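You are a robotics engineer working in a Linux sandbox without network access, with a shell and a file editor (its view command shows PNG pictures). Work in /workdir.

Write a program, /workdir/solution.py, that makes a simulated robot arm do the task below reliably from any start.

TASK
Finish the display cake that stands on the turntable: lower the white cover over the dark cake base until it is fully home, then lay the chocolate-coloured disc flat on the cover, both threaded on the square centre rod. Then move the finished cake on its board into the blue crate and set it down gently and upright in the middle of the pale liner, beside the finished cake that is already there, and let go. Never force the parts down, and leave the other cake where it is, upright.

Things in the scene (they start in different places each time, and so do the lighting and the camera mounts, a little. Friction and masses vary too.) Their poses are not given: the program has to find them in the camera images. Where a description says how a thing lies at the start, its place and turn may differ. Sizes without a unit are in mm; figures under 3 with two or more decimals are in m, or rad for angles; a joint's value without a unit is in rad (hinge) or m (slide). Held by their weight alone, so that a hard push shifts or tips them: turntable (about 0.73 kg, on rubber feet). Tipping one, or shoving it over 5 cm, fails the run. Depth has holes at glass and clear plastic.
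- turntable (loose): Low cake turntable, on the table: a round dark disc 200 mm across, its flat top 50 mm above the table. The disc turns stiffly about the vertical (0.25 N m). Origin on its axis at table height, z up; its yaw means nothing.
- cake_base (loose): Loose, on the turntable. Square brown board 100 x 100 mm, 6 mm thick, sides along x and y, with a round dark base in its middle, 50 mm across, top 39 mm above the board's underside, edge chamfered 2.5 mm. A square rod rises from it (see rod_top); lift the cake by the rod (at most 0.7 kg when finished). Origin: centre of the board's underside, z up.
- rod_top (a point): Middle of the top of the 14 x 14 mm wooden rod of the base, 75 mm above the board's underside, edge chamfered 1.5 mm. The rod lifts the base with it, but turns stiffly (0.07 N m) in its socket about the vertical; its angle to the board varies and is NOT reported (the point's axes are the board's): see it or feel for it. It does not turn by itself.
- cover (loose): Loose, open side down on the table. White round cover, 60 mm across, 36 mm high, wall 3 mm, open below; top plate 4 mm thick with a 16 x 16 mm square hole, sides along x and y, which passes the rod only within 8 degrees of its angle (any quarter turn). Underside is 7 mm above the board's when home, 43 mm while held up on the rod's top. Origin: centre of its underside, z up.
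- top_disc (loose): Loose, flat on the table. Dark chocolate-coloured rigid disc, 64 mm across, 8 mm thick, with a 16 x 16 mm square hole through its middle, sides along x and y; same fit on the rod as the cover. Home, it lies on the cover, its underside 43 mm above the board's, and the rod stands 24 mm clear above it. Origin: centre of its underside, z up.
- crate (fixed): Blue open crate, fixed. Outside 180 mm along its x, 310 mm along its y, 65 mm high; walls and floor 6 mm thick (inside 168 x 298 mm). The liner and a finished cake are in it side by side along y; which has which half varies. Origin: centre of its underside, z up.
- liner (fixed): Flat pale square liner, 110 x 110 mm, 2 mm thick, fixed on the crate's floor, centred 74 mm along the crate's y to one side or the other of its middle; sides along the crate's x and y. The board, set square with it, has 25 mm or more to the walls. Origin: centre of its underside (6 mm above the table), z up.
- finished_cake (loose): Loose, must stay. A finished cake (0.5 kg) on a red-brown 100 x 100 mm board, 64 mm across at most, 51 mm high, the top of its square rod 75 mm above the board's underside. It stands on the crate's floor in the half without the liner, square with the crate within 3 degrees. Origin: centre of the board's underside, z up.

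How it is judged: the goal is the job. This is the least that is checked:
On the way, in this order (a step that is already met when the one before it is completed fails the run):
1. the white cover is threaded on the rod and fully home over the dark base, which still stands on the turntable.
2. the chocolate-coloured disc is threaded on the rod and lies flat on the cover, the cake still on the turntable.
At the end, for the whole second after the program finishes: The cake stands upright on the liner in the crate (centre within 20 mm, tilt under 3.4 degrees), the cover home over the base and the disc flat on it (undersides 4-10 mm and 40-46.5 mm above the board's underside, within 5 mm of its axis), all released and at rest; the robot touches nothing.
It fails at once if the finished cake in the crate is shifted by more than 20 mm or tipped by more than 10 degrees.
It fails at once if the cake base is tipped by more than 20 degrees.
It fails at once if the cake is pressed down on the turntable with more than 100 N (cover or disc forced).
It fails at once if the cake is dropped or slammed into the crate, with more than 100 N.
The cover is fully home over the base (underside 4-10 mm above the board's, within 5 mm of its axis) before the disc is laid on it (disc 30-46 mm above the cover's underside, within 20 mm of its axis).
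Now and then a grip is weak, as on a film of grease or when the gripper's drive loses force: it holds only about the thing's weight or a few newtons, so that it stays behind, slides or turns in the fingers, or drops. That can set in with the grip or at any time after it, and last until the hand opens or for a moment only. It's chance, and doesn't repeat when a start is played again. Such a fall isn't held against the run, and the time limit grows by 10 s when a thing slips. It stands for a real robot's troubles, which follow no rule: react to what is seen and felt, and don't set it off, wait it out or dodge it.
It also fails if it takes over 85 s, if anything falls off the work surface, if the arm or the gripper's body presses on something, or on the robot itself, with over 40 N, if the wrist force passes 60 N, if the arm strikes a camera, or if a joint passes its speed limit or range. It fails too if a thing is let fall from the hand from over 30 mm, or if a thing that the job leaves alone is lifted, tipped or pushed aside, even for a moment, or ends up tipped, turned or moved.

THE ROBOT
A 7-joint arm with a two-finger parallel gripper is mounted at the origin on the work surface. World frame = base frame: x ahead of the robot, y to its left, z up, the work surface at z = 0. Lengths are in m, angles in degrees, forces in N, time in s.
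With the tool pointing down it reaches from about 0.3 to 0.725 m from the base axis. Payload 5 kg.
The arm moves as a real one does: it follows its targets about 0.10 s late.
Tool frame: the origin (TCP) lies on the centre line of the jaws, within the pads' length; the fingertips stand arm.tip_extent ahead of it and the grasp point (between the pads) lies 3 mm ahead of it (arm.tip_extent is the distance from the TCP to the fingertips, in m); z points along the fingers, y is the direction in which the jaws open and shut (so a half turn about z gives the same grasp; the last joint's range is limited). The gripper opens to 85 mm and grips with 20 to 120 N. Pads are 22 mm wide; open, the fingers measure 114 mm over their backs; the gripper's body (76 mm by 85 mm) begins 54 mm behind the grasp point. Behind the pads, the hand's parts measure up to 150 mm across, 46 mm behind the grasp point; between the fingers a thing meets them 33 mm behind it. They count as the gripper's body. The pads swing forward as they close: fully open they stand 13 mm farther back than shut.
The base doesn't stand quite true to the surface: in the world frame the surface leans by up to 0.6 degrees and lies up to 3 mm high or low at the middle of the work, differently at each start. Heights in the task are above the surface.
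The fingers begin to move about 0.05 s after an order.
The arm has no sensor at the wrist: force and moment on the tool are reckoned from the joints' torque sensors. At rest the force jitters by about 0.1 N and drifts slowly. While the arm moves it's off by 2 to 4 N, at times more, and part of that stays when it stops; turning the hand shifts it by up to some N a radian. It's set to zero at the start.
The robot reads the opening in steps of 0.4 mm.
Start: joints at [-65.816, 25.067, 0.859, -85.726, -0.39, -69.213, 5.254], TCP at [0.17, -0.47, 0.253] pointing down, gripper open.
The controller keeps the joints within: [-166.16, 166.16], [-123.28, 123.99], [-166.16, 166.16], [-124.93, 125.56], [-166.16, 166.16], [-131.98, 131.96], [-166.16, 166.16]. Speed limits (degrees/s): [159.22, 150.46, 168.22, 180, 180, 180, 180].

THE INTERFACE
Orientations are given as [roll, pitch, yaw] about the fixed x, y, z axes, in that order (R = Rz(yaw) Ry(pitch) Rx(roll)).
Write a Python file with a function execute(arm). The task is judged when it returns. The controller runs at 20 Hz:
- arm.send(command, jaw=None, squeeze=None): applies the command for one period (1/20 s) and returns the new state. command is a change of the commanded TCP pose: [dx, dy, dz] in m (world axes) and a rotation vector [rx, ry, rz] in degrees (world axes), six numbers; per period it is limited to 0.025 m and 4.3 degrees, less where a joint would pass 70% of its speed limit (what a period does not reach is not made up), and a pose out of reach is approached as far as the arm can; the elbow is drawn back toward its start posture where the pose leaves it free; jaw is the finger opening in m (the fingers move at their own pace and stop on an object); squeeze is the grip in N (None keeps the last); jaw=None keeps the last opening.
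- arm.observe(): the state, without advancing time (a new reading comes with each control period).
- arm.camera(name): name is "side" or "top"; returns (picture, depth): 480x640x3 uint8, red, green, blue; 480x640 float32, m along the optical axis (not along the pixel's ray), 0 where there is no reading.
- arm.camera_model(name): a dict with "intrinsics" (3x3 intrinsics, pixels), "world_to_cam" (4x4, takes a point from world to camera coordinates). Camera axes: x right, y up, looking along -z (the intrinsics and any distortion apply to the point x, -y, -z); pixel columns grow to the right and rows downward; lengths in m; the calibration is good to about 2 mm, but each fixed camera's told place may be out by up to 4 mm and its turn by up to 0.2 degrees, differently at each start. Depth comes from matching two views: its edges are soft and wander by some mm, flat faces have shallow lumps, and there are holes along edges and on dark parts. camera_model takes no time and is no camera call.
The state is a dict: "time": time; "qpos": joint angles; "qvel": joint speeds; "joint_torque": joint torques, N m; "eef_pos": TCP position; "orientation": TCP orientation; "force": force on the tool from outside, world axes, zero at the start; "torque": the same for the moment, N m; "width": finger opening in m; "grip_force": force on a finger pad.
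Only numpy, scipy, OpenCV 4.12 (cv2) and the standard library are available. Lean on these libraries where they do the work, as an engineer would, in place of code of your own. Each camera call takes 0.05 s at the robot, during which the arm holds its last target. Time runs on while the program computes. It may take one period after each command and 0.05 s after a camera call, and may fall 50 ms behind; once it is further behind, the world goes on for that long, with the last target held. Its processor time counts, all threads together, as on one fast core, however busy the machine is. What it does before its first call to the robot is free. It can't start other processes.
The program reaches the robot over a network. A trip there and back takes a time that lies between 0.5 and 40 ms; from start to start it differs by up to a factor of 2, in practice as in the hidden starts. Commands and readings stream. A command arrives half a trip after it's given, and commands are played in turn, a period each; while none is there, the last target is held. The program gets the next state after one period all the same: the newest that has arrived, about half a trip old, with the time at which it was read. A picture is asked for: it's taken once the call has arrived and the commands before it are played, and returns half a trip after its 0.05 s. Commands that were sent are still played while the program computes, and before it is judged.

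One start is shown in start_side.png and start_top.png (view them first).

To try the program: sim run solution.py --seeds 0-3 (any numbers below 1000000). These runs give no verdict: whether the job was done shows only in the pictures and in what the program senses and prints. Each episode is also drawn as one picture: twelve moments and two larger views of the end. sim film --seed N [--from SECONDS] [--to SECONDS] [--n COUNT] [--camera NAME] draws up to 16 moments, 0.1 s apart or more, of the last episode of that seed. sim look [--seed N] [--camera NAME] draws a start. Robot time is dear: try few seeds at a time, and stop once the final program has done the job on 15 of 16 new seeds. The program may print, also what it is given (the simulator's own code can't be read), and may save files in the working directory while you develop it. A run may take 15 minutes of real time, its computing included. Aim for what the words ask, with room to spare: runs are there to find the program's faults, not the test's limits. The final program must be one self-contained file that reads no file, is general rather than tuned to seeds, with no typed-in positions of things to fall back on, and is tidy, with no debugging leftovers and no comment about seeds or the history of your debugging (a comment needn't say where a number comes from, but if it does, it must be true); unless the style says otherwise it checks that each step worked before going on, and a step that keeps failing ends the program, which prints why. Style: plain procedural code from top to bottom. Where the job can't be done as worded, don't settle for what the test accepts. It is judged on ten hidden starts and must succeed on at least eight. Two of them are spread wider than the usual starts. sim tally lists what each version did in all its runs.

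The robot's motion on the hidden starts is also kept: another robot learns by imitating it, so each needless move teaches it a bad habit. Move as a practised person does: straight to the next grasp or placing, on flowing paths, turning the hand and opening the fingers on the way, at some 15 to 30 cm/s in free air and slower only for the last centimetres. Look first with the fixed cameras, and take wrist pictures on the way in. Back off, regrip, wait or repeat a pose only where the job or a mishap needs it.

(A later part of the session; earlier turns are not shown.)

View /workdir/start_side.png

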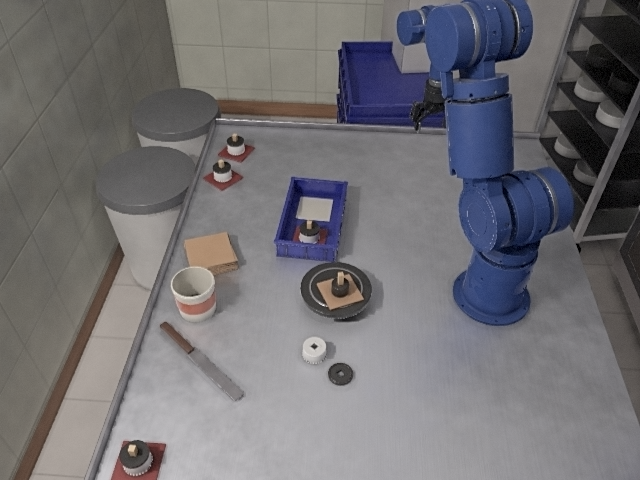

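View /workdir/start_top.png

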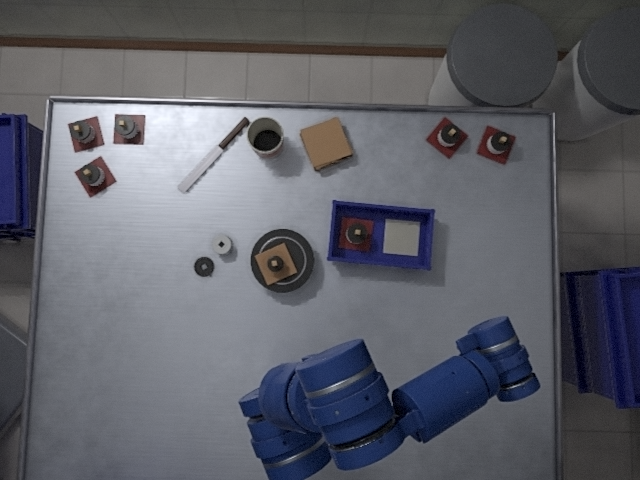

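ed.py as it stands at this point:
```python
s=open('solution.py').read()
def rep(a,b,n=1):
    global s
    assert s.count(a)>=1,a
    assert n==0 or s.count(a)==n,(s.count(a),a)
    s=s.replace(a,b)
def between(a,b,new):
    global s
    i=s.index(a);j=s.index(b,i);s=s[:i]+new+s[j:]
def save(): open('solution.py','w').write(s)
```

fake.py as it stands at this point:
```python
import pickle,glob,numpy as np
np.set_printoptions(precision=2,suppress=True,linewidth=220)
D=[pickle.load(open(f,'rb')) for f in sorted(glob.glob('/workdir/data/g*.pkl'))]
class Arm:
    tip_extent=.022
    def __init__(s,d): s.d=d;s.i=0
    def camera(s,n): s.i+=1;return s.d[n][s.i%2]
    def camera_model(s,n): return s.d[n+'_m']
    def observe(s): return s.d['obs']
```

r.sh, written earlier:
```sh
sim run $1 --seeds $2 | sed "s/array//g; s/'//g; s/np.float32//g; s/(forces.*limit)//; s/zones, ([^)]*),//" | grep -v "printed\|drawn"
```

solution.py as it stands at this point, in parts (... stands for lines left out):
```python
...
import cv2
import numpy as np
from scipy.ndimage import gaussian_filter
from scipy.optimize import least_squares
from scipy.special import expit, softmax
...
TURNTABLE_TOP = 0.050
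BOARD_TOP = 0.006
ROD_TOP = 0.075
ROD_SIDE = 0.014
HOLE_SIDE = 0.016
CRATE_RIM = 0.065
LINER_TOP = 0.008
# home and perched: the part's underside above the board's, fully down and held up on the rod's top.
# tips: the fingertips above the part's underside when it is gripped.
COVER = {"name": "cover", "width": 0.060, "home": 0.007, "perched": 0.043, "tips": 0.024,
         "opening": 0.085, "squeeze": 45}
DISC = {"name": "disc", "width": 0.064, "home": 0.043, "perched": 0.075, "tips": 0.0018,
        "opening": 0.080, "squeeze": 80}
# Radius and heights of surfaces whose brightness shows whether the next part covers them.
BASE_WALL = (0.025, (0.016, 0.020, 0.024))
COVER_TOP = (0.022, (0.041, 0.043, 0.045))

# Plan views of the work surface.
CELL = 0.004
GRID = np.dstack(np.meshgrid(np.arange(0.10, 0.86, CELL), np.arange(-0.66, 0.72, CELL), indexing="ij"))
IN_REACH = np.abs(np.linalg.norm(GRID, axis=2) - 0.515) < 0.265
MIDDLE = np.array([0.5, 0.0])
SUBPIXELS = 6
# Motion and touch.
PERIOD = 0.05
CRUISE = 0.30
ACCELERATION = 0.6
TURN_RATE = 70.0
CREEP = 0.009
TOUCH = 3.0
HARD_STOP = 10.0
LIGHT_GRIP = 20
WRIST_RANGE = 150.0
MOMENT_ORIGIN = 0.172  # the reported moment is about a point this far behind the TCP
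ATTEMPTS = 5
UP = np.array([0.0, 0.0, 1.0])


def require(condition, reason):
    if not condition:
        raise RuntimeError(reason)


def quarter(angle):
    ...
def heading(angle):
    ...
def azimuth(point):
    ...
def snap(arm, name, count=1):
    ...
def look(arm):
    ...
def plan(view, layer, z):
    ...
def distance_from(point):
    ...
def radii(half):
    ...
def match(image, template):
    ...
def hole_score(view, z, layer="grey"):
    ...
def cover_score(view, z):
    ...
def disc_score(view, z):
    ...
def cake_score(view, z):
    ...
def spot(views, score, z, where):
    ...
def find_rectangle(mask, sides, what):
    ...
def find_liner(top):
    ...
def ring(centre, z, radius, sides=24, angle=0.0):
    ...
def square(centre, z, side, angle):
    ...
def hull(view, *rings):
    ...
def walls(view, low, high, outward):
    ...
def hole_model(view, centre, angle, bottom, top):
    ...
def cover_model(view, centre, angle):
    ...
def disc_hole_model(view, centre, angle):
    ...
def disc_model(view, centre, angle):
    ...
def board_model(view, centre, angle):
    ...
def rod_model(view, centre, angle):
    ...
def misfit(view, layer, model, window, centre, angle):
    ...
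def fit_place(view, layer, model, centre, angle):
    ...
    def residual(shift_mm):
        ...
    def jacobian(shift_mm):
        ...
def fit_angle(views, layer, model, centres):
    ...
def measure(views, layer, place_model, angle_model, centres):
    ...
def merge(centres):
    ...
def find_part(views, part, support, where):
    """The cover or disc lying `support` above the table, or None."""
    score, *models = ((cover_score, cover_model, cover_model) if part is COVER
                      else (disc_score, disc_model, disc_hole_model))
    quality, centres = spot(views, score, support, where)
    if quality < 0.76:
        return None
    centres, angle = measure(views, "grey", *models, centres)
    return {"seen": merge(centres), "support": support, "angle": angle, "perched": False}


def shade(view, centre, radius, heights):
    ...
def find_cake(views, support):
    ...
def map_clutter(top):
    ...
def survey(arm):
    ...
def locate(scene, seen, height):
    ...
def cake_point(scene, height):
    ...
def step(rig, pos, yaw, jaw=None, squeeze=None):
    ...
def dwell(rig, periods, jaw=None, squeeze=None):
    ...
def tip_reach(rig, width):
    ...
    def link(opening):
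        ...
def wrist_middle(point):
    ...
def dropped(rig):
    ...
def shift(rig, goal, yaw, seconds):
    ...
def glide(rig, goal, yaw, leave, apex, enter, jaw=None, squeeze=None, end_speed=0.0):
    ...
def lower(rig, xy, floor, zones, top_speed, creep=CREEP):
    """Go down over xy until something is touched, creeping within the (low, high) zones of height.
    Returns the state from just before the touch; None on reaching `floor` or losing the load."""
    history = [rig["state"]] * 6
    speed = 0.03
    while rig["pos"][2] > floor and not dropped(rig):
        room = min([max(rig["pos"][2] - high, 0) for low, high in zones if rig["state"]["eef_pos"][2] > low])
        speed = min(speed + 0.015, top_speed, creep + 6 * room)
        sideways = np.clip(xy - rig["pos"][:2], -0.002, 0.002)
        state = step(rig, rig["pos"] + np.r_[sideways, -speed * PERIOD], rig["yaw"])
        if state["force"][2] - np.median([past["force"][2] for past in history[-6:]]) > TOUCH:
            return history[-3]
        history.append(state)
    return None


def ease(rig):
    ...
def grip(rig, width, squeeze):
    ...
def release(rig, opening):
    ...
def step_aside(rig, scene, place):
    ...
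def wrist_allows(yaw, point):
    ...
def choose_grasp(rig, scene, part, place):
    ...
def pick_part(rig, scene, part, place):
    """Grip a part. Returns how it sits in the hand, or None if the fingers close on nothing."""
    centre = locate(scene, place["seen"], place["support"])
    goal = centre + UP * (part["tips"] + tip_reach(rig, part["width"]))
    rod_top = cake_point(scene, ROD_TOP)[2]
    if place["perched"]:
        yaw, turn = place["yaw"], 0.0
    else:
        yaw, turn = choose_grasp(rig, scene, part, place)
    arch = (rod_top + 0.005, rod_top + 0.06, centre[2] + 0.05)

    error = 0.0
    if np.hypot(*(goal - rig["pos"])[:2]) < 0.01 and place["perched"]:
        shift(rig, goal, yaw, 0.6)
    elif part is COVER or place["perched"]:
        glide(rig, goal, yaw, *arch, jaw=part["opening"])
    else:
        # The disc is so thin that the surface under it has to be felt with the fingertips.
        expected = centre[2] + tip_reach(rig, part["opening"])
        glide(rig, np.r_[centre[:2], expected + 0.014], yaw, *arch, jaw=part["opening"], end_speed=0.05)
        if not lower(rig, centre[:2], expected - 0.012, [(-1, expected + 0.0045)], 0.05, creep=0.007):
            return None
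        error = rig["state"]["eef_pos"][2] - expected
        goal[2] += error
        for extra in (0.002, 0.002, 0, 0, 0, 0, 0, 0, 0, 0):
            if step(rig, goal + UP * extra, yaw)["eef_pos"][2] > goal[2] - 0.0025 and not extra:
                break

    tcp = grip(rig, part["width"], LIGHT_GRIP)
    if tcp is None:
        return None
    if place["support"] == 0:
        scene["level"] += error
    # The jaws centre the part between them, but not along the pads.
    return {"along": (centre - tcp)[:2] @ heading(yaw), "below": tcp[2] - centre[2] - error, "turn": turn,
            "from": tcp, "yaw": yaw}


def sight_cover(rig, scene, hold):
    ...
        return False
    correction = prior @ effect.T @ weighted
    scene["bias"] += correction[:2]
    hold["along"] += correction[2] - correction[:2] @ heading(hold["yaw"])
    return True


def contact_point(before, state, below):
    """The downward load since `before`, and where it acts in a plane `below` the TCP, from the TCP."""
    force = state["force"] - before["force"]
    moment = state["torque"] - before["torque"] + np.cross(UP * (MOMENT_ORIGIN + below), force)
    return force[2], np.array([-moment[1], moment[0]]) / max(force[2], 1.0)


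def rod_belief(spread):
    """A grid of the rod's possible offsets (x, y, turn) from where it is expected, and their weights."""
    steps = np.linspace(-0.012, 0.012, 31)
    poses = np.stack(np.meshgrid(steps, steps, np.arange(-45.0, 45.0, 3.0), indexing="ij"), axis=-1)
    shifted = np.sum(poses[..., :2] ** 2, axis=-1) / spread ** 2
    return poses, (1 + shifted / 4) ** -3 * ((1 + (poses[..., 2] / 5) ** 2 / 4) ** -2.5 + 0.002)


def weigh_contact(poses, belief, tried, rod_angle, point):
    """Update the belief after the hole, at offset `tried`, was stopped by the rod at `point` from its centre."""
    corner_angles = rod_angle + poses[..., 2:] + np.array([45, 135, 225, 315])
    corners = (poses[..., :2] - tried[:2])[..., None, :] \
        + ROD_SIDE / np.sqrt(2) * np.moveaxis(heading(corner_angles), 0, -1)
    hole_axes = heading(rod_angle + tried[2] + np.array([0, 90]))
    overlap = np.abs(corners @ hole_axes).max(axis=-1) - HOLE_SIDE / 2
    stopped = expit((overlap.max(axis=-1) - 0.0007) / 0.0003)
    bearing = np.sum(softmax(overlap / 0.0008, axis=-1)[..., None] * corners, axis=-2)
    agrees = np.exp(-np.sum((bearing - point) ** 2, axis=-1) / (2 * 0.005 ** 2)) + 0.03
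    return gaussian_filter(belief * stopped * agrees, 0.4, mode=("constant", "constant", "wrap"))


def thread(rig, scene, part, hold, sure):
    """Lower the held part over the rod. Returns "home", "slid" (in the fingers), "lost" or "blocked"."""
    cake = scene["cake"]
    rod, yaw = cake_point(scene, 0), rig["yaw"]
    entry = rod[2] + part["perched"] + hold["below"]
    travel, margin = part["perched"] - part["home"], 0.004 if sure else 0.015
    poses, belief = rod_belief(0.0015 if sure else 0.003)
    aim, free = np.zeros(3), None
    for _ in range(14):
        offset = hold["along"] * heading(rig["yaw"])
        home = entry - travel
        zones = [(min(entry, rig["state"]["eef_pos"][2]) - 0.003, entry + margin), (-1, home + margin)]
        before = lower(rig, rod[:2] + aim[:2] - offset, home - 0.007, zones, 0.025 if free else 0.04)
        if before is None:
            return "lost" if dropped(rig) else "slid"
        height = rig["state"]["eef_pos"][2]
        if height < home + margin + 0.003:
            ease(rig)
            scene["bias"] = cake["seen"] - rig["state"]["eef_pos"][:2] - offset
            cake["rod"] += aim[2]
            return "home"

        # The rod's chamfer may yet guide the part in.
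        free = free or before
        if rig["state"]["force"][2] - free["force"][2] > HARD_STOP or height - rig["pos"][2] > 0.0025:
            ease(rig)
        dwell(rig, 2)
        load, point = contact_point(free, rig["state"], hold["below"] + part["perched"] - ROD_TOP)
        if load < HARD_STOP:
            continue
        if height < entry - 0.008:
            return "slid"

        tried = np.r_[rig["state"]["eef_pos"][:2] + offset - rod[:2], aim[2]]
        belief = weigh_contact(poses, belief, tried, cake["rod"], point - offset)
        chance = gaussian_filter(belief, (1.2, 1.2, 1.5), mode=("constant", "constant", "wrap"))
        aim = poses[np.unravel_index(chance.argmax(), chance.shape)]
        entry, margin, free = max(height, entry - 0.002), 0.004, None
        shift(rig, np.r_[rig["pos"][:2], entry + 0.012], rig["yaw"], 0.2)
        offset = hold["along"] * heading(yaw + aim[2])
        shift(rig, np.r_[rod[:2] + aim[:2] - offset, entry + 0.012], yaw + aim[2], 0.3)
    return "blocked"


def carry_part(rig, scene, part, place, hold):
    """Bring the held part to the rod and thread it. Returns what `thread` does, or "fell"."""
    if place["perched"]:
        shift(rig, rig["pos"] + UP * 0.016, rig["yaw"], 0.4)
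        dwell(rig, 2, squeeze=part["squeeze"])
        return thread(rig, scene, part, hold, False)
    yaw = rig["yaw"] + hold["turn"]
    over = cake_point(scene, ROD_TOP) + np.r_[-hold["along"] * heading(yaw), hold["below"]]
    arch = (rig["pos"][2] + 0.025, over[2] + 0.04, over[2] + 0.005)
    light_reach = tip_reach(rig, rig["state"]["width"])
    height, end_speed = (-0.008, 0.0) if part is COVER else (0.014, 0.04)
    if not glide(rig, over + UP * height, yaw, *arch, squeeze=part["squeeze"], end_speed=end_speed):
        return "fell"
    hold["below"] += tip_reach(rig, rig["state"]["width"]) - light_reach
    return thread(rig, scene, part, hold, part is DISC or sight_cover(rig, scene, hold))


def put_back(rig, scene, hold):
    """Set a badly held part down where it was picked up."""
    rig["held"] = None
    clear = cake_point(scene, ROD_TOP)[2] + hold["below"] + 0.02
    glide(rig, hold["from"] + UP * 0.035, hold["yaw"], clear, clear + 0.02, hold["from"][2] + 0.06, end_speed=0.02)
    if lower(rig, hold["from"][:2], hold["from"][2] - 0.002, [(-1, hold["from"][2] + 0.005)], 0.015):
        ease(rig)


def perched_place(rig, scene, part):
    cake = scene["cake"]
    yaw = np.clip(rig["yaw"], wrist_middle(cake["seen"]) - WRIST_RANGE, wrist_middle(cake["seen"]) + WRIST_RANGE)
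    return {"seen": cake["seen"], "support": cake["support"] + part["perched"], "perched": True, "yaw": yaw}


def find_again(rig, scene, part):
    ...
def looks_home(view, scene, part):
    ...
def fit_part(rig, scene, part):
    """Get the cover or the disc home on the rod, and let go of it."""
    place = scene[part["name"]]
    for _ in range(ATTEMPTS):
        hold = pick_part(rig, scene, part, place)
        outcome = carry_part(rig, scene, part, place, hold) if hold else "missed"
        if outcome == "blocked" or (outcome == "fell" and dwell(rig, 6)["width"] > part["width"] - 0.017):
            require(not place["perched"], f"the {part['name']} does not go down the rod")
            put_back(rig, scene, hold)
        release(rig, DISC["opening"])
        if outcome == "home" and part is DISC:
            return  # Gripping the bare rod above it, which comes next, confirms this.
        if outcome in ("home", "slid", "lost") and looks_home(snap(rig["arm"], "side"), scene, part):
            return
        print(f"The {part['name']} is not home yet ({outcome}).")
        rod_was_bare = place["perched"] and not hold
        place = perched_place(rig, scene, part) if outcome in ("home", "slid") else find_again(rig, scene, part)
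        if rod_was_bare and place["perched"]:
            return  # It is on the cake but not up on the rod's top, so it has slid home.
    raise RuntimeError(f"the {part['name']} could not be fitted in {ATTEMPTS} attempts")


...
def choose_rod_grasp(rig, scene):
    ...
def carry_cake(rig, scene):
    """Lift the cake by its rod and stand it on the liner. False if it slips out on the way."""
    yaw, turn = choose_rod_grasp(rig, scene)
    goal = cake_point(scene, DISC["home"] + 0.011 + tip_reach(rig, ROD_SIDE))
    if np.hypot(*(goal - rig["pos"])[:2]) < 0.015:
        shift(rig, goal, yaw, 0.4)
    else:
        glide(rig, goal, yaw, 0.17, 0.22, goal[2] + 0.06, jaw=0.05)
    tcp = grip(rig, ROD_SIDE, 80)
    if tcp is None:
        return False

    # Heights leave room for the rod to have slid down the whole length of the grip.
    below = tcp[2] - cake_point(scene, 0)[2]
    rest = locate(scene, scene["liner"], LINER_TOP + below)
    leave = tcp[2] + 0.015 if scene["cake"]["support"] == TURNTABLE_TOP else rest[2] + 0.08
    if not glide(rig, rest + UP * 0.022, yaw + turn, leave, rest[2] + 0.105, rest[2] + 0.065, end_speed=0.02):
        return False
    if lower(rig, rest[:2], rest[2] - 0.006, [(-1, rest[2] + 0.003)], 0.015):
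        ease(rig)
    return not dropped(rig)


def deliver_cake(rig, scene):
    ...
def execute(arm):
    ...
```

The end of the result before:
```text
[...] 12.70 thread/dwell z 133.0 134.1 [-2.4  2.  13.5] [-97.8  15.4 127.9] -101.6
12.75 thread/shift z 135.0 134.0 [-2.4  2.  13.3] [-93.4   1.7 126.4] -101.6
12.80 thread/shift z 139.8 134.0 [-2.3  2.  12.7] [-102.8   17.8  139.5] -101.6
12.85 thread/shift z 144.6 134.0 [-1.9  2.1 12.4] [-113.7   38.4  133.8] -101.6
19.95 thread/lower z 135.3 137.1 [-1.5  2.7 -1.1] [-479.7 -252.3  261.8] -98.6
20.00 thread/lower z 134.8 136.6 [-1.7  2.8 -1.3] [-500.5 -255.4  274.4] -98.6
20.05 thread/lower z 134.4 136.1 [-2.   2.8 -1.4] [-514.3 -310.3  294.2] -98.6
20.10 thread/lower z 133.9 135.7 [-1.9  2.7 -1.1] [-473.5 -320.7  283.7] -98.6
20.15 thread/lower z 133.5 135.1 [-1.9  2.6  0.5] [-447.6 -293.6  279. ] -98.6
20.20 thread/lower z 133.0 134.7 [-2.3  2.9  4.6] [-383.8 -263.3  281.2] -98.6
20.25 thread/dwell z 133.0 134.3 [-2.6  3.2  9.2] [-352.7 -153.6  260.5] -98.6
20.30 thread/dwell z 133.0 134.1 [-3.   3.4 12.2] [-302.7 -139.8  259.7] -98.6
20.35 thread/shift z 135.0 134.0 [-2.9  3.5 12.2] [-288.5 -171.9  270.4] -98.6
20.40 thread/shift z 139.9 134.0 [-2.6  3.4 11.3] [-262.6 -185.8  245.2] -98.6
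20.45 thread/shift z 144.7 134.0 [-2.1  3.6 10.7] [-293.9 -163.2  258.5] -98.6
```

```bash
cd /workdir; cat > a3.py <<'E'
import pickle,sys,glob,numpy as np
np.set_printoptions(precision=0,suppress=True,linewidth=200)
def reg(S):
    F=np.array([s['force'] for s in S]);T=np.array([s['torque'] for s in S])
    dF,dT=np.diff(F,axis=0),np.diff(T,axis=0);k=abs(dF).max(1)<1.
    B=np.linalg.lstsq(dF[k],dT[k],rcond=None)[0];return (B[:,:2].T*1000).ravel(),(dT[k]-dF[k]@B).std(0)*1000,dF[k].std(0)*100,F.mean(0)*10,T.mean(0)*1000
for f in sorted(glob.glob('data/run_*')):
    L,P=pickle.load(open(f,'rb'))
    print(f[9:],*reg([l[3] for l in L if l[0].endswith('thread/lower') and l[3]['time']<12]))
    print('   glide',*reg([l[3] for l in L if l[3]['time']<5]))
P,V,log,pics=pickle.load(open('data/exp1.pkl','rb'))
print(*reg([l[3] for l in log if l[0][0]=='t']))
E
python3 a3.py
```

```text
453_120.pkl [  4.  64. -27. -60.  -1.  -5.] [8. 7. 7.] [15. 18. 21.] [ -5.  -7. -30.] [ 19.  17. -16.]
   glide [  6.  61. -32. -67.   6. -11.] [12. 10.  9.] [49. 47. 48.] [ -6.  -8. -13.] [  3.  57. -33.]
465_16.pkl [ -3.  47. -56. -62.   4.  21.] [16. 18. 14.] [26. 21. 26.] [-12.  -2.  -1.] [-92.  61. -86.]
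   glide [ -2.  35. -83. -30.   2. -14.] [16.  9. 15.] [47. 51. 49.] [ 4.  8. -0.] [32. -6. 45.]
470_83.pkl [   6.  156.   -2. -164.   20.  -17.] [15. 17.  9.] [27. 27. 29.] [-2.  0. -6.] [ 9. 29. -6.]
   glide [   9.  160.   14. -150.   -6.  -36.] [25. 27.  9.] [40. 49. 47.] [-21.   1.  -7.] [ 14. 398.  55.]
Traceback (most recent call last):
  File "/workdir/a3.py", line 9, in <module>
    print(f[9:],*reg([l[3] for l in L if l[0].endswith('thread/lower') and l[3]['time']<12]))
                 ~~~^^^^^^^^^^^^^^^^^^^^^^^^^^^^^^^^^^^^^^^^^^^^^^^^^^^^^^^^^^^^^^^^^^^^^^^^
  File "/workdir/a3.py", line 5, in reg
    dF,dT=np.diff(F,axis=0),np.diff(T,axis=0);k=abs(dF).max(1)<1.
                                                ~~~~~~~~~~~^^^
numpy.exceptions.AxisError: axis 1 is out of bounds for array of dimension 1
```

```bash
cd /workdir; cat > t9.py <<'E'
from solution import *
from multiprocessing import Pool
import itertools
steps=np.linspace(-0.012,0.012,25)
poses=np.stack(np.meshgrid(steps,steps,np.arange(-45.,45,5),indexing='ij'),-1)
def geo(poses,tried):
    c=(poses[...,:2]-tried[:2])[...,None,:]+ROD_SIDE/2**.5*np.moveaxis(heading(poses[...,2:]+np.array([45,135,225,315])),0,-1)
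    o=np.abs(c@heading(tried[2]+np.array([0,90]))).max(-1)-.008
    return o.max(-1),np.sum(softmax(o/.0008,axis=-1)[...,None]*c,-2)
def run(cfg):
    floor,sig,k,thr,blur=cfg;rng=np.random.default_rng(0);out=[]
    for ps,as_ in((2,5),(4,6),(2,25)):
        N=[]
        while len(N)<40:
            tr=np.r_[rng.normal(0,ps*1e-3,2),quarter(rng.normal(0,as_))]
            b=(1+np.sum(poses[...,:2]**2,-1)/.002**2/4)**-3*((1+(poses[...,2]/6)**2/4)**-2.5+floor);aim=np.zeros(3)
            for n in range(15):
                t=aim+np.r_[rng.normal(0,.0008,2),0];o,p=geo(tr,t)
                if o<.0011+rng.normal(0,.0003):break
                p=p+rng.normal(0,.004,2);O,Pp=geo(poses,t)
                b=gaussian_filter(b*expit((O-thr)/.0003)*(np.exp(-np.sum((Pp-p)**2,-1)/2/sig**2)+.03),blur,mode=('constant','constant','wrap'))
                ch=gaussian_filter(b,k,mode=('constant','constant','wrap'));aim=poses[np.unravel_index(ch.argmax(),ch.shape)]
            if n:N.append(n)
        out+=[np.mean(N),np.mean(np.array(N)>8)]
    return cfg,np.round(out,2)
C=[(.002,.005,(1,1,.9),.0007,.3)]+[(f,.005,k,t,.3) for f in(.01,.04) for k in((1,1,1),(1.3,1.3,1.6)) for t in(.0007,.0011)]+[(.02,.004,(1.2,1.2,1.3),.001,.3),(.02,.007,(1.2,1.2,1.3),.001,.3),(.1,.005,(1.2,1.2,1.3),.001,.3)]
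for r in Pool(4).map(run,C):print(*r)
E
time OMP_NUM_THREADS=1 python3 t9.py
```

```text
(0.002, 0.005, (1, 1, 0.9), 0.0007, 0.3) [1.95 0.   2.75 0.   4.9  0.18]
(0.01, 0.005, (1, 1, 1), 0.0007, 0.3) [1.95 0.   2.78 0.   5.18 0.1 ]
(0.01, 0.005, (1, 1, 1), 0.0011, 0.3) [1.95 0.   2.6  0.   4.03 0.02]
(0.01, 0.005, (1.3, 1.3, 1.6), 0.0007, 0.3) [1.98 0.   2.7  0.   4.72 0.15]
(0.01, 0.005, (1.3, 1.3, 1.6), 0.0011, 0.3) [1.95 0.   2.7  0.   4.32 0.02]
(0.04, 0.005, (1, 1, 1), 0.0007, 0.3) [1.95 0.   2.75 0.   4.42 0.05]
(0.04, 0.005, (1, 1, 1), 0.0011, 0.3) [2.17 0.   2.6  0.   4.28 0.05]
(0.04, 0.005, (1.3, 1.3, 1.6), 0.0007, 0.3) [2.   0.   2.92 0.   3.98 0.08]
(0.04, 0.005, (1.3, 1.3, 1.6), 0.0011, 0.3) [1.95 0.   2.6  0.   3.52 0.02]
(0.02, 0.004, (1.2, 1.2, 1.3), 0.001, 0.3) [1.88 0.   2.82 0.02 3.45 0.02]
(0.02, 0.007, (1.2, 1.2, 1.3), 0.001, 0.3) [1.8  0.   3.08 0.   4.88 0.1 ]
(0.1, 0.005, (1.2, 1.2, 1.3), 0.001, 0.3) [1.95 0.   2.85 0.   4.15 0.02]

real	0m18.741s
user	1m1.259s
sys	0m2.927s
```

```bash
cd /workdir; python3 - <<'E'
import ed
from ed import rep,between,save
rep('HARD_STOP = 10.0','HARD_STOP = 16.0')
rep('"opening": 0.085, "squeeze": 45','"opening": 0.085')
rep('"opening": 0.080, "squeeze": 80','"opening": 0.080')
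rep('''"tips": 0.024,
         "opening"''','''"tips": 0.024, "opening"''')
rep('''"tips": 0.0018,
        "opening"''','''"tips": 0.0018, "opening"''')
rep('LIGHT_GRIP = 20\n','LIGHT_GRIP = 20\nFIRM_GRIP = 80\n')
rep('part["squeeze"]','FIRM_GRIP',0)
rep('ROD_SIDE, 80)','ROD_SIDE, FIRM_GRIP)')
rep('ATTEMPTS = 5\n','ATTEMPTS = 5\nTHREADING_TRIES = 11\n')
rep('''Returns the state from just before''','''Returns the states from just before''')
rep('return history[-3]','return history[-5:-1]')
between('def contact_point','def weigh_contact','''def contact_point(before, after, below):
    """The load gained between two lists of states, and where it acts in a plane `below` the TCP."""
    force, moment = (np.mean([state[key] for state in after], axis=0)
                     - np.mean([state[key] for state in before], axis=0) for key in ("force", "torque"))
    moment += np.cross(UP * (MOMENT_ORIGIN + below), force)
    return force[2], np.array([-moment[1], moment[0]]) / max(force[2], 1.0)


def rod_belief(spread):
    """A grid of the rod's possible offsets (x, y, turn) from where it is expected, and their weights."""
    steps = np.linspace(-0.012, 0.012, 25)
    poses = np.stack(np.meshgrid(steps, steps, np.arange(-45.0, 45.0, 5.0), indexing="ij"), axis=-1)
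    shifted, turned = np.sum((poses[..., :2] / spread) ** 2, axis=-1), (poses[..., 2] / 6) ** 2
    return poses, (1 + shifted / 4) ** -3 * ((1 + turned / 4) ** -2.5 + 0.03)


''')
rep('- 0.0007) / 0.0003','- 0.0011) / 0.0003')
rep('(2 * 0.005 ** 2)','(2 * 0.0045 ** 2)')
rep('agrees, 0.4,','agrees, 0.3,')
between('def thread(','def carry_part','''def thread(rig, scene, part, hold, sure):
    """Lower the held part over the rod. Returns "home", "slid" (in the fingers), "lost" or "blocked"."""
    cake = scene["cake"]
    rod, yaw = cake_point(scene, 0), rig["yaw"]
    entry = rod[2] + part["perched"] + hold["below"]
    margin = 0.004 if sure else 0.015
    poses, belief = rod_belief(0.002 if sure else 0.003)
    aim, unloaded, tries = np.zeros(3), None, 1
    while True:
        offset = hold["along"] * heading(rig["yaw"])
        home = entry - part["perched"] + part["home"]
        zones = [(min(entry, rig["state"]["eef_pos"][2]) - 0.003, entry + margin), (-1, home + margin)]
        before = lower(rig, rod[:2] + aim[:2] - offset, home - 0.007, zones, 0.025 if unloaded else 0.04)
        if before is None:
            return "lost" if dropped(rig) else "slid"
        tcp = rig["state"]["eef_pos"]
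        if tcp[2] < home + margin + 0.003:
            ease(rig)
            scene["bias"] = cake["seen"] - tcp[:2] - offset
            cake["rod"] += aim[2]
            return "home"

        # The rod's chamfer may yet guide the part in: carry on unless the load stays high.
        unloaded = unloaded or before
        if contact_point(unloaded, [rig["state"]], 0)[0] > HARD_STOP - TOUCH or tcp[2] - rig["pos"][2] > 0.003:
            ease(rig)
        else:
            dwell(rig, 1)
        readings = [dwell(rig, 1) for _ in range(2)]
        load, point = contact_point(unloaded, readings, hold["below"] + part["perched"] - ROD_TOP)
        if load < HARD_STOP:
            continue
        if tcp[2] < entry - 0.008:
            return "slid"
        if tries == THREADING_TRIES:
            return "blocked"

        # Lift off and try the pose that is now the most likely to pass.
        belief = weigh_contact(poses, belief, np.r_[tcp[:2] + offset - rod[:2], aim[2]], cake["rod"], point - offset)
        chance = gaussian_filter(belief, (1.3, 1.3, 1.5), mode=("constant", "constant", "wrap"))
        aim = poses[np.unravel_index(chance.argmax(), chance.shape)]
        entry, margin, unloaded, tries = max(tcp[2], entry - 0.002), 0.004, None, tries + 1
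        shift(rig, np.r_[rig["pos"][:2], entry + 0.012], rig["yaw"], 0.2)
        offset = hold["along"] * heading(yaw + aim[2])
        shift(rig, np.r_[rod[:2] + aim[:2] - offset, entry + 0.012], yaw + aim[2], 0.3)


''')
between('def put_back','def perched_place','''def put_back(rig, scene, part, hold):
    """Set a badly held part down where it first lay."""
    rig["held"] = None
    place = scene[part["name"]]
    rest = locate(scene, place["seen"], hold["below"])
    clear = cake_point(scene, ROD_TOP)[2] + hold["below"] + 0.02
    yaw = choose_grasp(rig, scene, part, place)[0]
    glide(rig, rest + UP * 0.035, yaw, clear, clear + 0.02, rest[2] + 0.06, end_speed=0.02)
    if lower(rig, rest[:2], rest[2] - 0.003, [(-1, rest[2] + 0.005)], 0.015):
        ease(rig)


''')
rep('''            require(not place["perched"], f"the {part['name']} does not go down the rod")
            put_back(rig, scene, hold)''','''            put_back(rig, scene, part, hold)''')
rep('''"turn": turn,
            "from": tcp, "yaw": yaw}''','''"turn": turn,
            "yaw": yaw}''')
save()
E
sed -i "s/^_w('contact_point'.*/_w('contact_point',lambda a,r,L:(round(r[0]),r[1]*1000) if a[2] else '')/" wrap.py
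cat solution.py wrap.py fault.py > devf.py; sh r.sh devf.py 6,8,10 | grep -v "contact_point $"
```

```text
seed 6: ran (31.7 s, 1.07 s of it while the program computed)
  peaks : {wrist_N: 22.23, joint_speed: 0.32}
      0.0 survey (604_125, ([-3.5,  0.3]))
      5.2 pick_part (along 0.3 below 41.5 yaw -55 turn -22 level 0.0 w 59.3, dFz 13 dFxy 3)
      7.3 sight_cover (True, ([ 0.3, -0.1]), along 0.3)
    INJECT offs1 cover (4, -3, 0)
      9.1 lower (touch, z 134.1,  xyerr, ([ 0.1, -0. ]))
      9.2 contact_point (13, ([-3.5,  4.8]))
      9.4 lower (touch, z 133.7,  xyerr, ([ 0.7, -0.5]))
      9.5 contact_point (20, ([-4. ,  6.4]))
      9.5 weigh_contact (tried, ([ 0.7, -0.5,  0. ]), point, ([-4.1,  6.6]))
     10.9 lower (touch, z 134.3,  xyerr, ([ 0.3, -0.9]))
     11.0 contact_point (10, ([0.3, 5.5]))
     11.2 lower (touch, z 133.8,  xyerr, ([ 0.5, -0.7]))
     11.3 contact_point (17, ([-3.8,  5.9]))
     11.3 weigh_contact (tried, ([-0.5,  0.3,  0. ]), point, ([-3.9,  6.1]))
     14.4 lower (touch, z 98.3,  xyerr, ([ 0.1, -0.4]))
     14.5 thread (home, ([-1.8,  1.2]), dFz 22 dFxy 6)
     14.6 looks_home (np.True_, 34, 84, 95)
     17.5 lower (touch, z 13.1,  xyerr, ([-0.4, -1. ]))
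     18.3 pick_part (along -0.3 below 17.9 yaw -55 turn -20 level 2.5 w 62.5, dFz 22 dFxy 6)
    INJECT offs1 disc (0, 0, 22)
     21.9 lower (touch, z 144.5,  xyerr, ([ 0.6, -0.7]))
     22.0 contact_point (8, ([10.2, -3.4]))
     23.9 lower (touch, z 113.8,  xyerr, ([-0. , -0.3]))
     24.0 thread (home, ([-1.8,  1.6]), dFz 24 dFxy 5)
     29.6 lower (touch, z 84.1,  xyerr, ([ 0.2, -0.4]))
     29.6 carry_cake (True, dFz 16 dFxy 3)
    The finished cake stands on the liner.
    q7 [  5.3 100.4] end err [ 0.4 -0.1 -6.2] [-179.9   -0.   -56. ] -55.9
seed 8: ran (31.81 s, 1.76 s of it while the program computed)
  peaks : {wrist_N: 26.51, joint_speed: 0.37}
      0.0 survey (477_19, ([-6. , -3.4]))
      6.4 pick_part (along -0.6 below 42.1 yaw -100 turn 25 level 0.0 w 59.0, dFz 15 dFxy 2)
      8.6 sight_cover (True, ([-3.6, -0.3]), along -2.3)
    INJECT offs2 cover (-1, 2, -30)
     10.7 lower (touch, z 134.6,  xyerr, ([ 0.1, -0.3]))
     10.9 contact_point (11, ([-7.5,  9.7]))
     13.0 lower (touch, z 99.8,  xyerr, ([ 0.1, -0.3]))
     13.0 thread (home, ([-2.7, -1.9]), dFz 29 dFxy 3)
     13.2 looks_home (np.True_, 34, 72, 110)
     16.6 lower (touch, z 9.3,  xyerr, ([-0.2, -0.4]))
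     17.2 pick_part (along -0.3 below 17.9 yaw -55 turn -49 level 0.3 w 62.5, dFz 13 dFxy 6)
    INJECT offs2 disc (-3, 4, 10)
     20.8 lower (touch, z 143.8,  xyerr, ([ 0.2, -0.4]))
     20.9 contact_point (15, ([ 6.2, -7.7]))
     21.1 lower (touch, z 143.0,  xyerr, ([ 0.5, -0.4]))
     21.2 contact_point (20, ([ 6.6, -5.5]))
     21.2 weigh_contact (tried, ([ 0.5, -0.4,  0. ]), point, ([ 6.6, -5.8]))
     22.7 lower (touch, z 142.7,  xyerr, ([ 0.2, -0.4]))
     22.9 contact_point (0, ([ 36.9, 104.5]))
     24.8 lower (touch, z 111.9,  xyerr, ([ 0.2, -0.5]))
     24.8 thread (home, ([-1.9, -3.4]), dFz 28 dFxy 4)
     29.7 lower (touch, z 83.6,  xyerr, ([ 0.2, -0.4]))
     29.8 carry_cake (True, dFz 33 dFxy 4)
    The finished cake stands on the liner.
    q7 [  5.3 139. ] end err [-0.3  0.1 -7. ] [-179.9    0.   -58.7] -58.7
seed 10: ran (73.83 s, 2.23 s of it while the program computed)
  peaks : {wrist_N: 21.93, joint_speed: 0.3}
      0.0 survey (664_143, ([-3.9,  5.1]))
      5.9 pick_part (along -0.7 below 41.9 yaw -60 turn -29 level 0.0 w 59.0, dFz 15 dFxy 3)
    The cover is not home yet (fell).
     13.8 pick_part (along -0.8 below 42.1 yaw -60 turn -25 level 0.0 w 59.0, dFz 10 dFxy 2)
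     15.8 sight_cover (True, ([-1.8, -0.3]), along 0.0)
    INJECT loosecover cover (3.5, 0, 0)
     19.8 lower (touch, z 95.0,  xyerr, ([ 0. , -0.2]))
     19.9 thread (home, ([-5.3, -0.1]), dFz 7 dFxy 3)
     20.0 looks_home (np.False_, 75, 73, 180)
    The cover is not home yet (home).
     21.0 pick_part (along -0.4 below 42.6 yaw -85 turn 0 level 0.0 w 59.7, dFz 7 dFxy 2)
     23.1 lower (touch, z 136.9,  xyerr, ([0. , 0.4]))
     23.2 contact_point (10, ([-10.4,  -9.1]))
     23.4 lower (touch, z 136.5,  xyerr, ([0.3, 0.4]))
     23.5 contact_point (16, ([-8.1, -4. ]))
     23.5 weigh_contact (tried, ([0.3, 0.4, 0. ]), point, ([-8.1, -4.5]))
     24.9 lower (touch, z 136.9,  xyerr, ([0.2, 0.1]))
     25.0 contact_point (9, ([-4.2, -3.8]))
     25.2 lower (touch, z 136.5,  xyerr, ([ 0.5, -0.5]))
     25.3 contact_point (17, ([-5.8, -4.3]))
     25.3 weigh_contact (tried, ([-1.5, -1.5,  0. ]), point, ([-5.8, -4.7]))
     26.8 lower (touch, z 136.7,  xyerr, ([0.2, 0.1]))
     26.9 contact_point (17, ([ 4.3, -8. ]))
     26.9 weigh_contact (tried, ([-3.8, -1.9, -5. ]), point, ([ 4.3, -8.4]))
     28.5 lower (touch, z 136.5,  xyerr, ([ 0.7, -1.2]))
     28.6 contact_point (21, ([-5.4, -6.6]))
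     28.6 weigh_contact (tried, ([-1.3, -4.2, 10. ]), point, ([-5.3, -7.1]))
     30.1 lower (touch, z 136.6,  xyerr, ([ 0.4, -0.5]))
     30.3 contact_point (22, ([-11.8,  -2.1]))
     30.3 weigh_contact (tried, ([-3.6, -4.5,  0. ]), point, ([-11.7,  -2.5]))
     31.7 lower (touch, z 136.7,  xyerr, ([-0.2,  0.9]))
     31.9 contact_point (16, ([-18.2,  -6.9]))
     31.9 weigh_contact (tried, ([-5.2, -4.1, -5. ]), point, ([-18.2,  -7.3]))
     33.3 lower (touch, z 136.7,  xyerr, ([0.1, 1. ]))
     33.4 contact_point (11, ([12.6, -3.5]))
     33.6 lower (touch, z 136.4,  xyerr, ([0.8, 0.2]))
     33.8 contact_point (19, ([-1. , -3.7]))
     33.8 weigh_contact (tried, ([-5.2, -5.8,  0. ]), point, ([-1. , -4.1]))
     35.1 lower (touch, z 137.0,  xyerr, ([ 0.3, -0.8]))
     35.3 contact_point (10, ([-3.1,  7.2]))
     35.5 lower (touch, z 136.4,  xyerr, ([ 1. , -0.9]))
     35.7 contact_point (19, ([-6. ,  4.9]))
     35.7 weigh_contact (tried, ([-6. , -7.9,  0. ]), point, ([-6. ,  4.5]))
     37.1 lower (touch, z 136.8,  xyerr, ([-0., -1.]))
     37.2 contact_point (14, ([-7.9, -9.1]))
     37.4 lower (touch, z 136.3,  xyerr, ([ 0.3, -0.4]))
     37.5 contact_point (22, ([ -6.7, -11.2]))
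     37.5 weigh_contact (tried, ([ -5.7,  -6.4, -10. ]), point, ([ -6.7, -11.6]))
     39.0 lower (touch, z 137.2,  xyerr, ([ 0.8, -1.3]))
     39.2 contact_point (22, ([-9.6,  0.1]))
     39.2 weigh_contact (tried, ([-6.2, -9.3,  5. ]), point, ([-9.5, -0.3]))
     40.6 lower (touch, z 137.4,  xyerr, ([ 0.1, -0.4]))
     40.7 contact_point (8, ([-13.7,  12.9]))
     40.9 lower (touch, z 136.6,  xyerr, ([ 0.8, -0.4]))
     41.1 contact_point (16, ([-9.5,  5.9]))
     41.1 thread (blocked, ([-5.3, -0.1]), dFz 25 dFxy 6)
     45.0 lower (touch, z 52.4,  xyerr, ([ 0.1, -0.3]))
    The cover is not home yet (blocked).
     52.0 pick_part (along -0.7 below 42.1 yaw -60 turn -26 level 0.0 w 59.0, dFz 11 dFxy 3)
     54.0 sight_cover (True, ([-1.5, -0.1]), along -2.2)
     57.1 lower (touch, z 99.8,  xyerr, ([ 0.1, -0.3]))
     57.1 thread (home, ([-1.6,  0.2]), dFz 19 dFxy 4)
     57.3 looks_home (np.True_, 75, 168, 183)
     60.4 lower (touch, z 14.2,  xyerr, ([ 0.3, -0.7]))
     61.1 pick_part (along -1.1 below 17.3 yaw -100 turn 21 level 1.5 w 62.5, dFz 23 dFxy 2)
     64.2 lower (touch, z 143.1,  xyerr, ([ 0.7, -2.1]))
     64.4 contact_point (0, ([96.8, 77.4]))
     66.3 lower (touch, z 112.5,  xyerr, ([ 0.1, -0.4]))
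     66.4 thread (home, ([-1.7,  0.6]), dFz 19 dFxy 5)
     71.7 lower (touch, z 84.5,  xyerr, ([ 0.2, -0. ]))
     71.8 carry_cake (True, dFz 18 dFxy 4)
    The finished cake stands on the liner.
    q7 [  5.3 141.4] end err [ 0.  -1.2 -6.1] [-180.    -0.1  -88.5] -88.2
3 run
```

```bash
cd /workdir; python3 - <<'E'
import ed
from ed import rep,between,save
rep('THREADING_TRIES = 11','THREADING_TRIES = 8')
rep('def thread(rig, scene, part, hold, sure):','def thread(rig, scene, part, hold, sure, tries):')
rep('aim, unloaded, tries = np.zeros(3), None, 1','aim, unloaded = np.zeros(3), None')
rep('if tries == THREADING_TRIES:','if tries == 1:')
rep('None, tries + 1','None, tries - 1')
rep('''        shift(rig, rig["pos"] + UP * 0.016''','''        # A part taken from the rod's top may sit askew, so it gets few tries before it is set down.
        shift(rig, rig["pos"] + UP * 0.016''')
rep('hold, False)','hold, False, 3)')
rep('sight_cover(rig, scene, hold))','sight_cover(rig, scene, hold), THREADING_TRIES)')
rep('home - 0.007, zones','home - 0.005, zones')
rep('''            ease(rig)
            scene["bias"] = cake''','''            ease(rig)
            if tcp[2] < home - 0.003:
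                return "slid"
            scene["bias"] = cake''')
rep('quality < 0.76','quality < 0.7')
rep('over[2] + 0.04,','over[2] + 0.033,')
rep('''    if tcp is None:
        return False

    # Heights''','''    require(rig["state"]["width"] < 0.03, "the rod does not stand clear above the disc")
    if tcp is None:
        return False

    # Heights''')
save()
E
cat > t10.py <<'E'
from fake import *
import solution
from solution import *
E_=[];f=solution.find_rectangle
def g(mask,sides,what):
    cs=cv2.findContours(np.uint8(mask),cv2.RETR_EXTERNAL,cv2.CHAIN_APPROX_SIMPLE)[0]
    e=sorted(np.abs(np.sort(cv2.minAreaRect(c)[1])*CELL-sides).max()*1000 for c in cs)+[999];E_[-1]+=e[:2];return f(mask,sides,what)
solution.find_rectangle=g
for d in D:
    V=look(Arm(d));E_.append([]);xy,a=find_liner(V[0]);m=distance_from(xy)<.05
    r,gg,b=plan(V[0],'colour',.008)[m].T;E_[-1]+=[np.percentile(b-gg,95)*100,np.percentile((r-gg)/r,95)*100]
    for sc,z in((cover_score,0),(disc_score,0),(cake_score,.05)):
        q,c=spot(V,sc,z,IN_REACH);E_[-1]+=[q,spot(V,sc,z,IN_REACH&(distance_from(c[0])>.08))[0],np.hypot(*c[0][:2])]
print(np.min(E_,0),np.max(E_,0),sep='\n')
E
python3 t10.py
cat > endchk.py <<'E'

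_dc=deliver_cake
def deliver_cake(rig,scene):
    _dc(rig,scene)
    v=step_aside(rig,scene,scene['liner']);c=find_cake(v,LINER_TOP)
    print('END offset',(c['seen']-scene['liner'])*1000,'angle %.1f'%quarter(c['board']-scene['crate']))
E
cat solution.py wrap.py endchk.py > dev.py; sh r.sh dev.py 20-27 | grep -v "contact_point $"
```

```text
[ 12.59 281.03   3.09  54.    -8.19  -0.09   0.89   0.45   0.44   0.92   0.55   0.47   0.82   0.47   0.43]
[ 20.39 999.    10.   999.    -0.57   5.11   0.95   0.58   0.71   0.98   0.74   0.71   0.87   0.64   0.69]
seed 20: ran (30.62 s, 1.42 s of it while the program computed)
  peaks : {wrist_N: 19.03, joint_speed: 0.26}
      0.0 survey (620_57, ([  7.6, -10.6]))
      5.3 pick_part (along -0.7 below 41.8 yaw -80 turn -6 level 0.0 w 59.0, dFz 14 dFxy 2)
      7.7 sight_cover (True, ([0.8, 0.1]), along -0.9)
      9.2 lower (touch, z 134.3,  xyerr, ([-0.1, -0.2]))
      9.3 contact_point (0, ([-42.9, -22.2]))
     11.5 lower (touch, z 99.6,  xyerr, ([0.3, 0.4]))
     11.6 thread (home, ([ 0.5, -0.4]), dFz 20 dFxy 5)
     11.7 looks_home (np.True_, 12, 69, 99)
     14.9 lower (touch, z 10.3,  xyerr, ([-0.1,  0.3]))
     15.7 pick_part (along 0.1 below 17.9 yaw -105 turn 19 level 1.3 w 62.5, dFz 17 dFxy 6)
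     20.3 lower (touch, z 113.8,  xyerr, ([ 0.1, -0.3]))
     20.4 thread (home, ([ 0.5, -0.1]), dFz 16 dFxy 3)
     25.9 lower (touch, z 88.9,  xyerr, ([ 0.1, -0.4]))
     25.9 carry_cake (True, dFz 25 dFxy 4)
    END offset [2.6 0.1] angle 0.8
    The finished cake stands on the liner.
    q7 [  0.7 133.3] end err [ 2.4 -0.5  1. ] [-180.     0.   -67.8] -67.9
seed 21: ran (29.37 s, 0.77 s of it while the program computed)
  peaks : {wrist_N: 31.5, joint_speed: 0.31}
      0.0 survey (634_119, ([-5.5, -4. ]))
      5.3 pick_part (along -0.1 below 42.2 yaw -100 turn 27 level 0.0 w 59.0, dFz 15 dFxy 2)
      7.3 sight_cover (True, ([2.7, 1.2]), along 1.1)
     10.3 lower (touch, z 99.1,  xyerr, ([ 0.1, -0.4]))
     10.3 thread (home, ([2.6, 1.6]), dFz 23 dFxy 6)
     10.5 looks_home (np.True_, 38, 139, 189)
     13.7 lower (touch, z 11.4,  xyerr, ([-0.3, -0.7]))
     14.4 pick_part (along -0.3 below 17.6 yaw -35 turn -39 level 1.7 w 62.5, dFz 22 dFxy 5)
     19.1 lower (touch, z 111.7,  xyerr, ([ 0.1, -0.4]))
     19.1 thread (home, ([2.5, 2.1]), dFz 16 dFxy 3)
     24.5 lower (touch, z 86.5,  xyerr, ([ 0.2, -0.4]))
     24.6 carry_cake (True, dFz 25 dFxy 8)
    END offset [-2.1 -4. ] angle -0.8
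    The finished cake stands on the liner.
    q7 [  5.3 132.7] end err [2.  0.2 1. ] [ 180.    -0.  -137.9] -137.9
seed 22: ran (30.65 s, 1.28 s of it while the program computed)
  peaks : {wrist_N: 23.76, joint_speed: 0.33}
      0.0 survey (565_95, ([-3.5, -2.7]))
      6.1 pick_part (along 0.9 below 41.3 yaw 70 turn 34 level 0.0 w 59.0, dFz 1 dFxy 2)
      8.4 sight_cover (True, ([-2.3,  0.2]), along 1.9)
     11.4 lower (touch, z 98.8,  xyerr, ([ 0. , -0.4]))
     11.4 thread (home, ([-2.3,  0.6]), dFz 30 dFxy 4)
     11.6 looks_home (np.True_, 60, 159, 190)
     15.0 lower (touch, z 8.5,  xyerr, ([ 0. , -0.4]))
     15.6 pick_part (along 0.3 below 17.2 yaw 140 turn -38 level -1.7 w 62.5, dFz 24 dFxy 7)
     20.0 lower (touch, z 109.2,  xyerr, ([ 0.1, -0.3]))
     20.1 thread (home, ([-2.4,  0.9]), dFz 19 dFxy 5)
     25.7 lower (touch, z 84.7,  xyerr, ([ 0.1, -0.4]))
     25.7 carry_cake (True, dFz 25 dFxy 6)
    END offset [0.2 1.5] angle 0.2
    The finished cake stands on the liner.
    q7 [-111.9    5.3] end err [ 2.1 -0.5  1. ] [-180.     0.    44.9] 44.9
seed 23: ran (30.0 s, 1.34 s of it while the program computed)
  peaks : {wrist_N: 32.3, joint_speed: 0.29}
      0.0 survey (631_94, ([ 4.4, -5.6]))
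      5.6 pick_part (along -0.8 below 42.1 yaw -65 turn -33 level 0.0 w 59.0, dFz 13 dFxy 3)
      7.8 sight_cover (True, ([0.9, 1.1]), along -1.0)
     10.8 lower (touch, z 99.3,  xyerr, ([ 0.2, -0.4]))
     10.8 thread (home, ([0.8, 1.5]), dFz 4 dFxy 1)
     11.0 looks_home (np.True_, 18, 76, 91)
     14.1 lower (touch, z 11.3,  xyerr, ([-0.6, -1. ]))
     14.8 pick_part (along -0.7 below 17.3 yaw -95 turn 3 level 2.8 w 62.5, dFz 38 dFxy 7)
     19.5 lower (touch, z 114.0,  xyerr, ([ 0.1, -1.1]))
     19.6 thread (home, ([0.6, 2.6]), dFz 17 dFxy 4)
     24.9 lower (touch, z 89.5,  xyerr, ([ 0.1, -0.4]))
     25.0 carry_cake (True, dFz 22 dFxy 4)
    END offset [-1.3  0.3] angle -1.0
    The finished cake stands on the liner.
    q7 [  1.1 139.3] end err [ 2.3 -0.3  1.1] [-180.     0.   -60.5] -60.5
seed 24: ran (29.6 s, 1.62 s of it while the program computed)
  peaks : {wrist_N: 20.96, joint_speed: 0.32}
      0.0 survey (559_123, ([7.5, 6.3]))
      6.1 pick_part (along -0.3 below 42.3 yaw -100 turn 27 level 0.0 w 59.0, dFz 14 dFxy 2)
      8.3 sight_cover (True, ([-0.1,  1.2]), along -0.4)
     11.3 lower (touch, z 101.0,  xyerr, ([ 0.2, -0.3]))
     11.3 thread (home, ([-0.3,  1.5]), dFz 25 dFxy 4)
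     11.5 looks_home (np.True_, 42, 171, 185)
     14.2 lower (touch, z 15.0,  xyerr, ([-1.7, -1.4]))
     14.9 pick_part (along -0.3 below 17.9 yaw -40 turn -35 level 1.9 w 62.5, dFz 15 dFxy 8)
     19.2 lower (touch, z 115.2,  xyerr, ([ 0.1, -0.3]))
     19.3 thread (home, ([-0.5,  1.8]), dFz 20 dFxy 3)
     24.9 lower (touch, z 83.3,  xyerr, ([-0. , -0.6]))
     24.9 carry_cake (True, dFz 26 dFxy 5)
    END offset [1.9 0.8] angle 0.1
    The finished cake stands on the liner.
    q7 [ -0.  143.2] end err [ 2.5 -0.   1. ] [-180.     0.   -66.2] -66.2
seed 25: ran (30.48 s, 1.01 s of it while the program computed)
  peaks : {wrist_N: 28.79, joint_speed: 0.34}
      0.0 survey (534_50, ([-6.3, -3.4]))
      5.3 pick_part (along -0.1 below 42.0 yaw -110 turn 35 level 0.0 w 59.0, dFz 15 dFxy 2)
      7.6 sight_cover (True, ([-2.6,  0.5]), along -1.3)
     10.6 lower (touch, z 99.9,  xyerr, ([ 0.1, -0.4]))
     10.6 thread (home, ([-2.7,  0.9]), dFz 29 dFxy 4)
     10.8 looks_home (np.True_, 38, 78, 134)
     14.2 lower (touch, z 11.5,  xyerr, ([-0.2, -0.6]))
     14.8 pick_part (along -0.3 below 16.8 yaw -45 turn -32 level 0.7 w 62.5, dFz 33 dFxy 9)
     18.0 lower (touch, z 141.6,  xyerr, ([ 0.1, -0.3]))
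     18.2 contact_point (1, ([-78.4,  21.4]))
     20.2 lower (touch, z 111.1,  xyerr, ([ 0.1, -0.3]))
     20.2 thread (home, ([-2.8,  1.2]), dFz 20 dFxy 4)
     25.8 lower (touch, z 85.6,  xyerr, ([ 0.1, -0.4]))
     25.8 carry_cake (True, dFz 24 dFxy 3)
    END offset [-1.  2.] angle 0.5
    The finished cake stands on the liner.
    q7 [-27.4 138.4] end err [ 2.4 -0.7  1. ] [-180.     0.   -39.6] -39.6
seed 26: ran (30.05 s, 1.32 s of it while the program computed)
  peaks : {wrist_N: 21.0, joint_speed: 0.21}
      0.0 survey (624_45, ([ 1.7, -3.8]))
      5.9 pick_part (along -0.6 below 42.1 yaw -85 turn 7 level 0.0 w 59.0, dFz 14 dFxy 2)
      7.9 sight_cover (True, ([-0.3, -0.1]), along -0.1)
     10.9 lower (touch, z 100.3,  xyerr, ([ 0.1, -0.4]))
     10.9 thread (home, ([-0.4,  0.3]), dFz 22 dFxy 5)
     11.1 looks_home (np.True_, 32, 103, 141)
     14.7 lower (touch, z 7.4,  xyerr, ([-0.2, -0.5]))
     15.3 pick_part (along -0.3 below 17.2 yaw -70 turn -8 level -2.2 w 62.5, dFz 19 dFxy 6)
     19.9 lower (touch, z 108.5,  xyerr, ([ 0.1, -0.1]))
     20.0 thread (home, ([-0.5,  0.4]), dFz 18 dFxy 4)
     25.0 lower (touch, z 83.8,  xyerr, ([-0.1, -0.7]))
     25.0 carry_cake (True, dFz 25 dFxy 5)
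    END offset [ 1. -5.] angle 0.0
    The finished cake stands on the liner.
    q7 [  5.3 116.7] end err [ 2.3 -0.2  1. ] [180.    0.  -79.6] -79.6
seed 27: ran (30.33 s, 0.7 s of it while the program computed)
  peaks : {wrist_N: 19.6, joint_speed: 0.29}
      0.0 survey (594_125, ([6.4, 3.2]))
      4.7 pick_part (along 0.5 below 41.4 yaw -45 turn -34 level 0.0 w 59.0, dFz 11 dFxy 4)
      6.9 sight_cover (False, ([0., 0.]), along 0.5)
     10.8 lower (touch, z 108.2,  xyerr, ([ 0.2, -0.7]))
     10.9 thread (home, ([-0.2,  0.7]), dFz 16 dFxy 5)
     11.0 looks_home (np.True_, 32, 113, 114)
     13.8 lower (touch, z 16.0,  xyerr, ([ 0.6, -0.5]))
     14.6 pick_part (along -1.3 below 17.2 yaw -70 turn -11 level 3.4 w 62.5, dFz 20 dFxy 5)
     17.5 lower (touch, z 145.9,  xyerr, ([ 0.2, -1.8]))
     17.7 contact_point (1, ([-8.6, 45.1]))
     19.6 lower (touch, z 115.2,  xyerr, ([ 0.1, -0. ]))
     19.6 thread (home, ([-0.3,  0.8]), dFz 19 dFxy 4)
     25.6 lower (touch, z 83.4,  xyerr, ([ 0.1, -0.4]))
     25.7 carry_cake (True, dFz 25 dFxy 6)
    END offset [-0.4  0.3] angle -0.3
    The finished cake stands on the liner.
    q7 [  5.3 111. ] end err [ 2.1 -0.6  1.1] [ 179.9   -0.  -102.2] -102.2
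8 run
```

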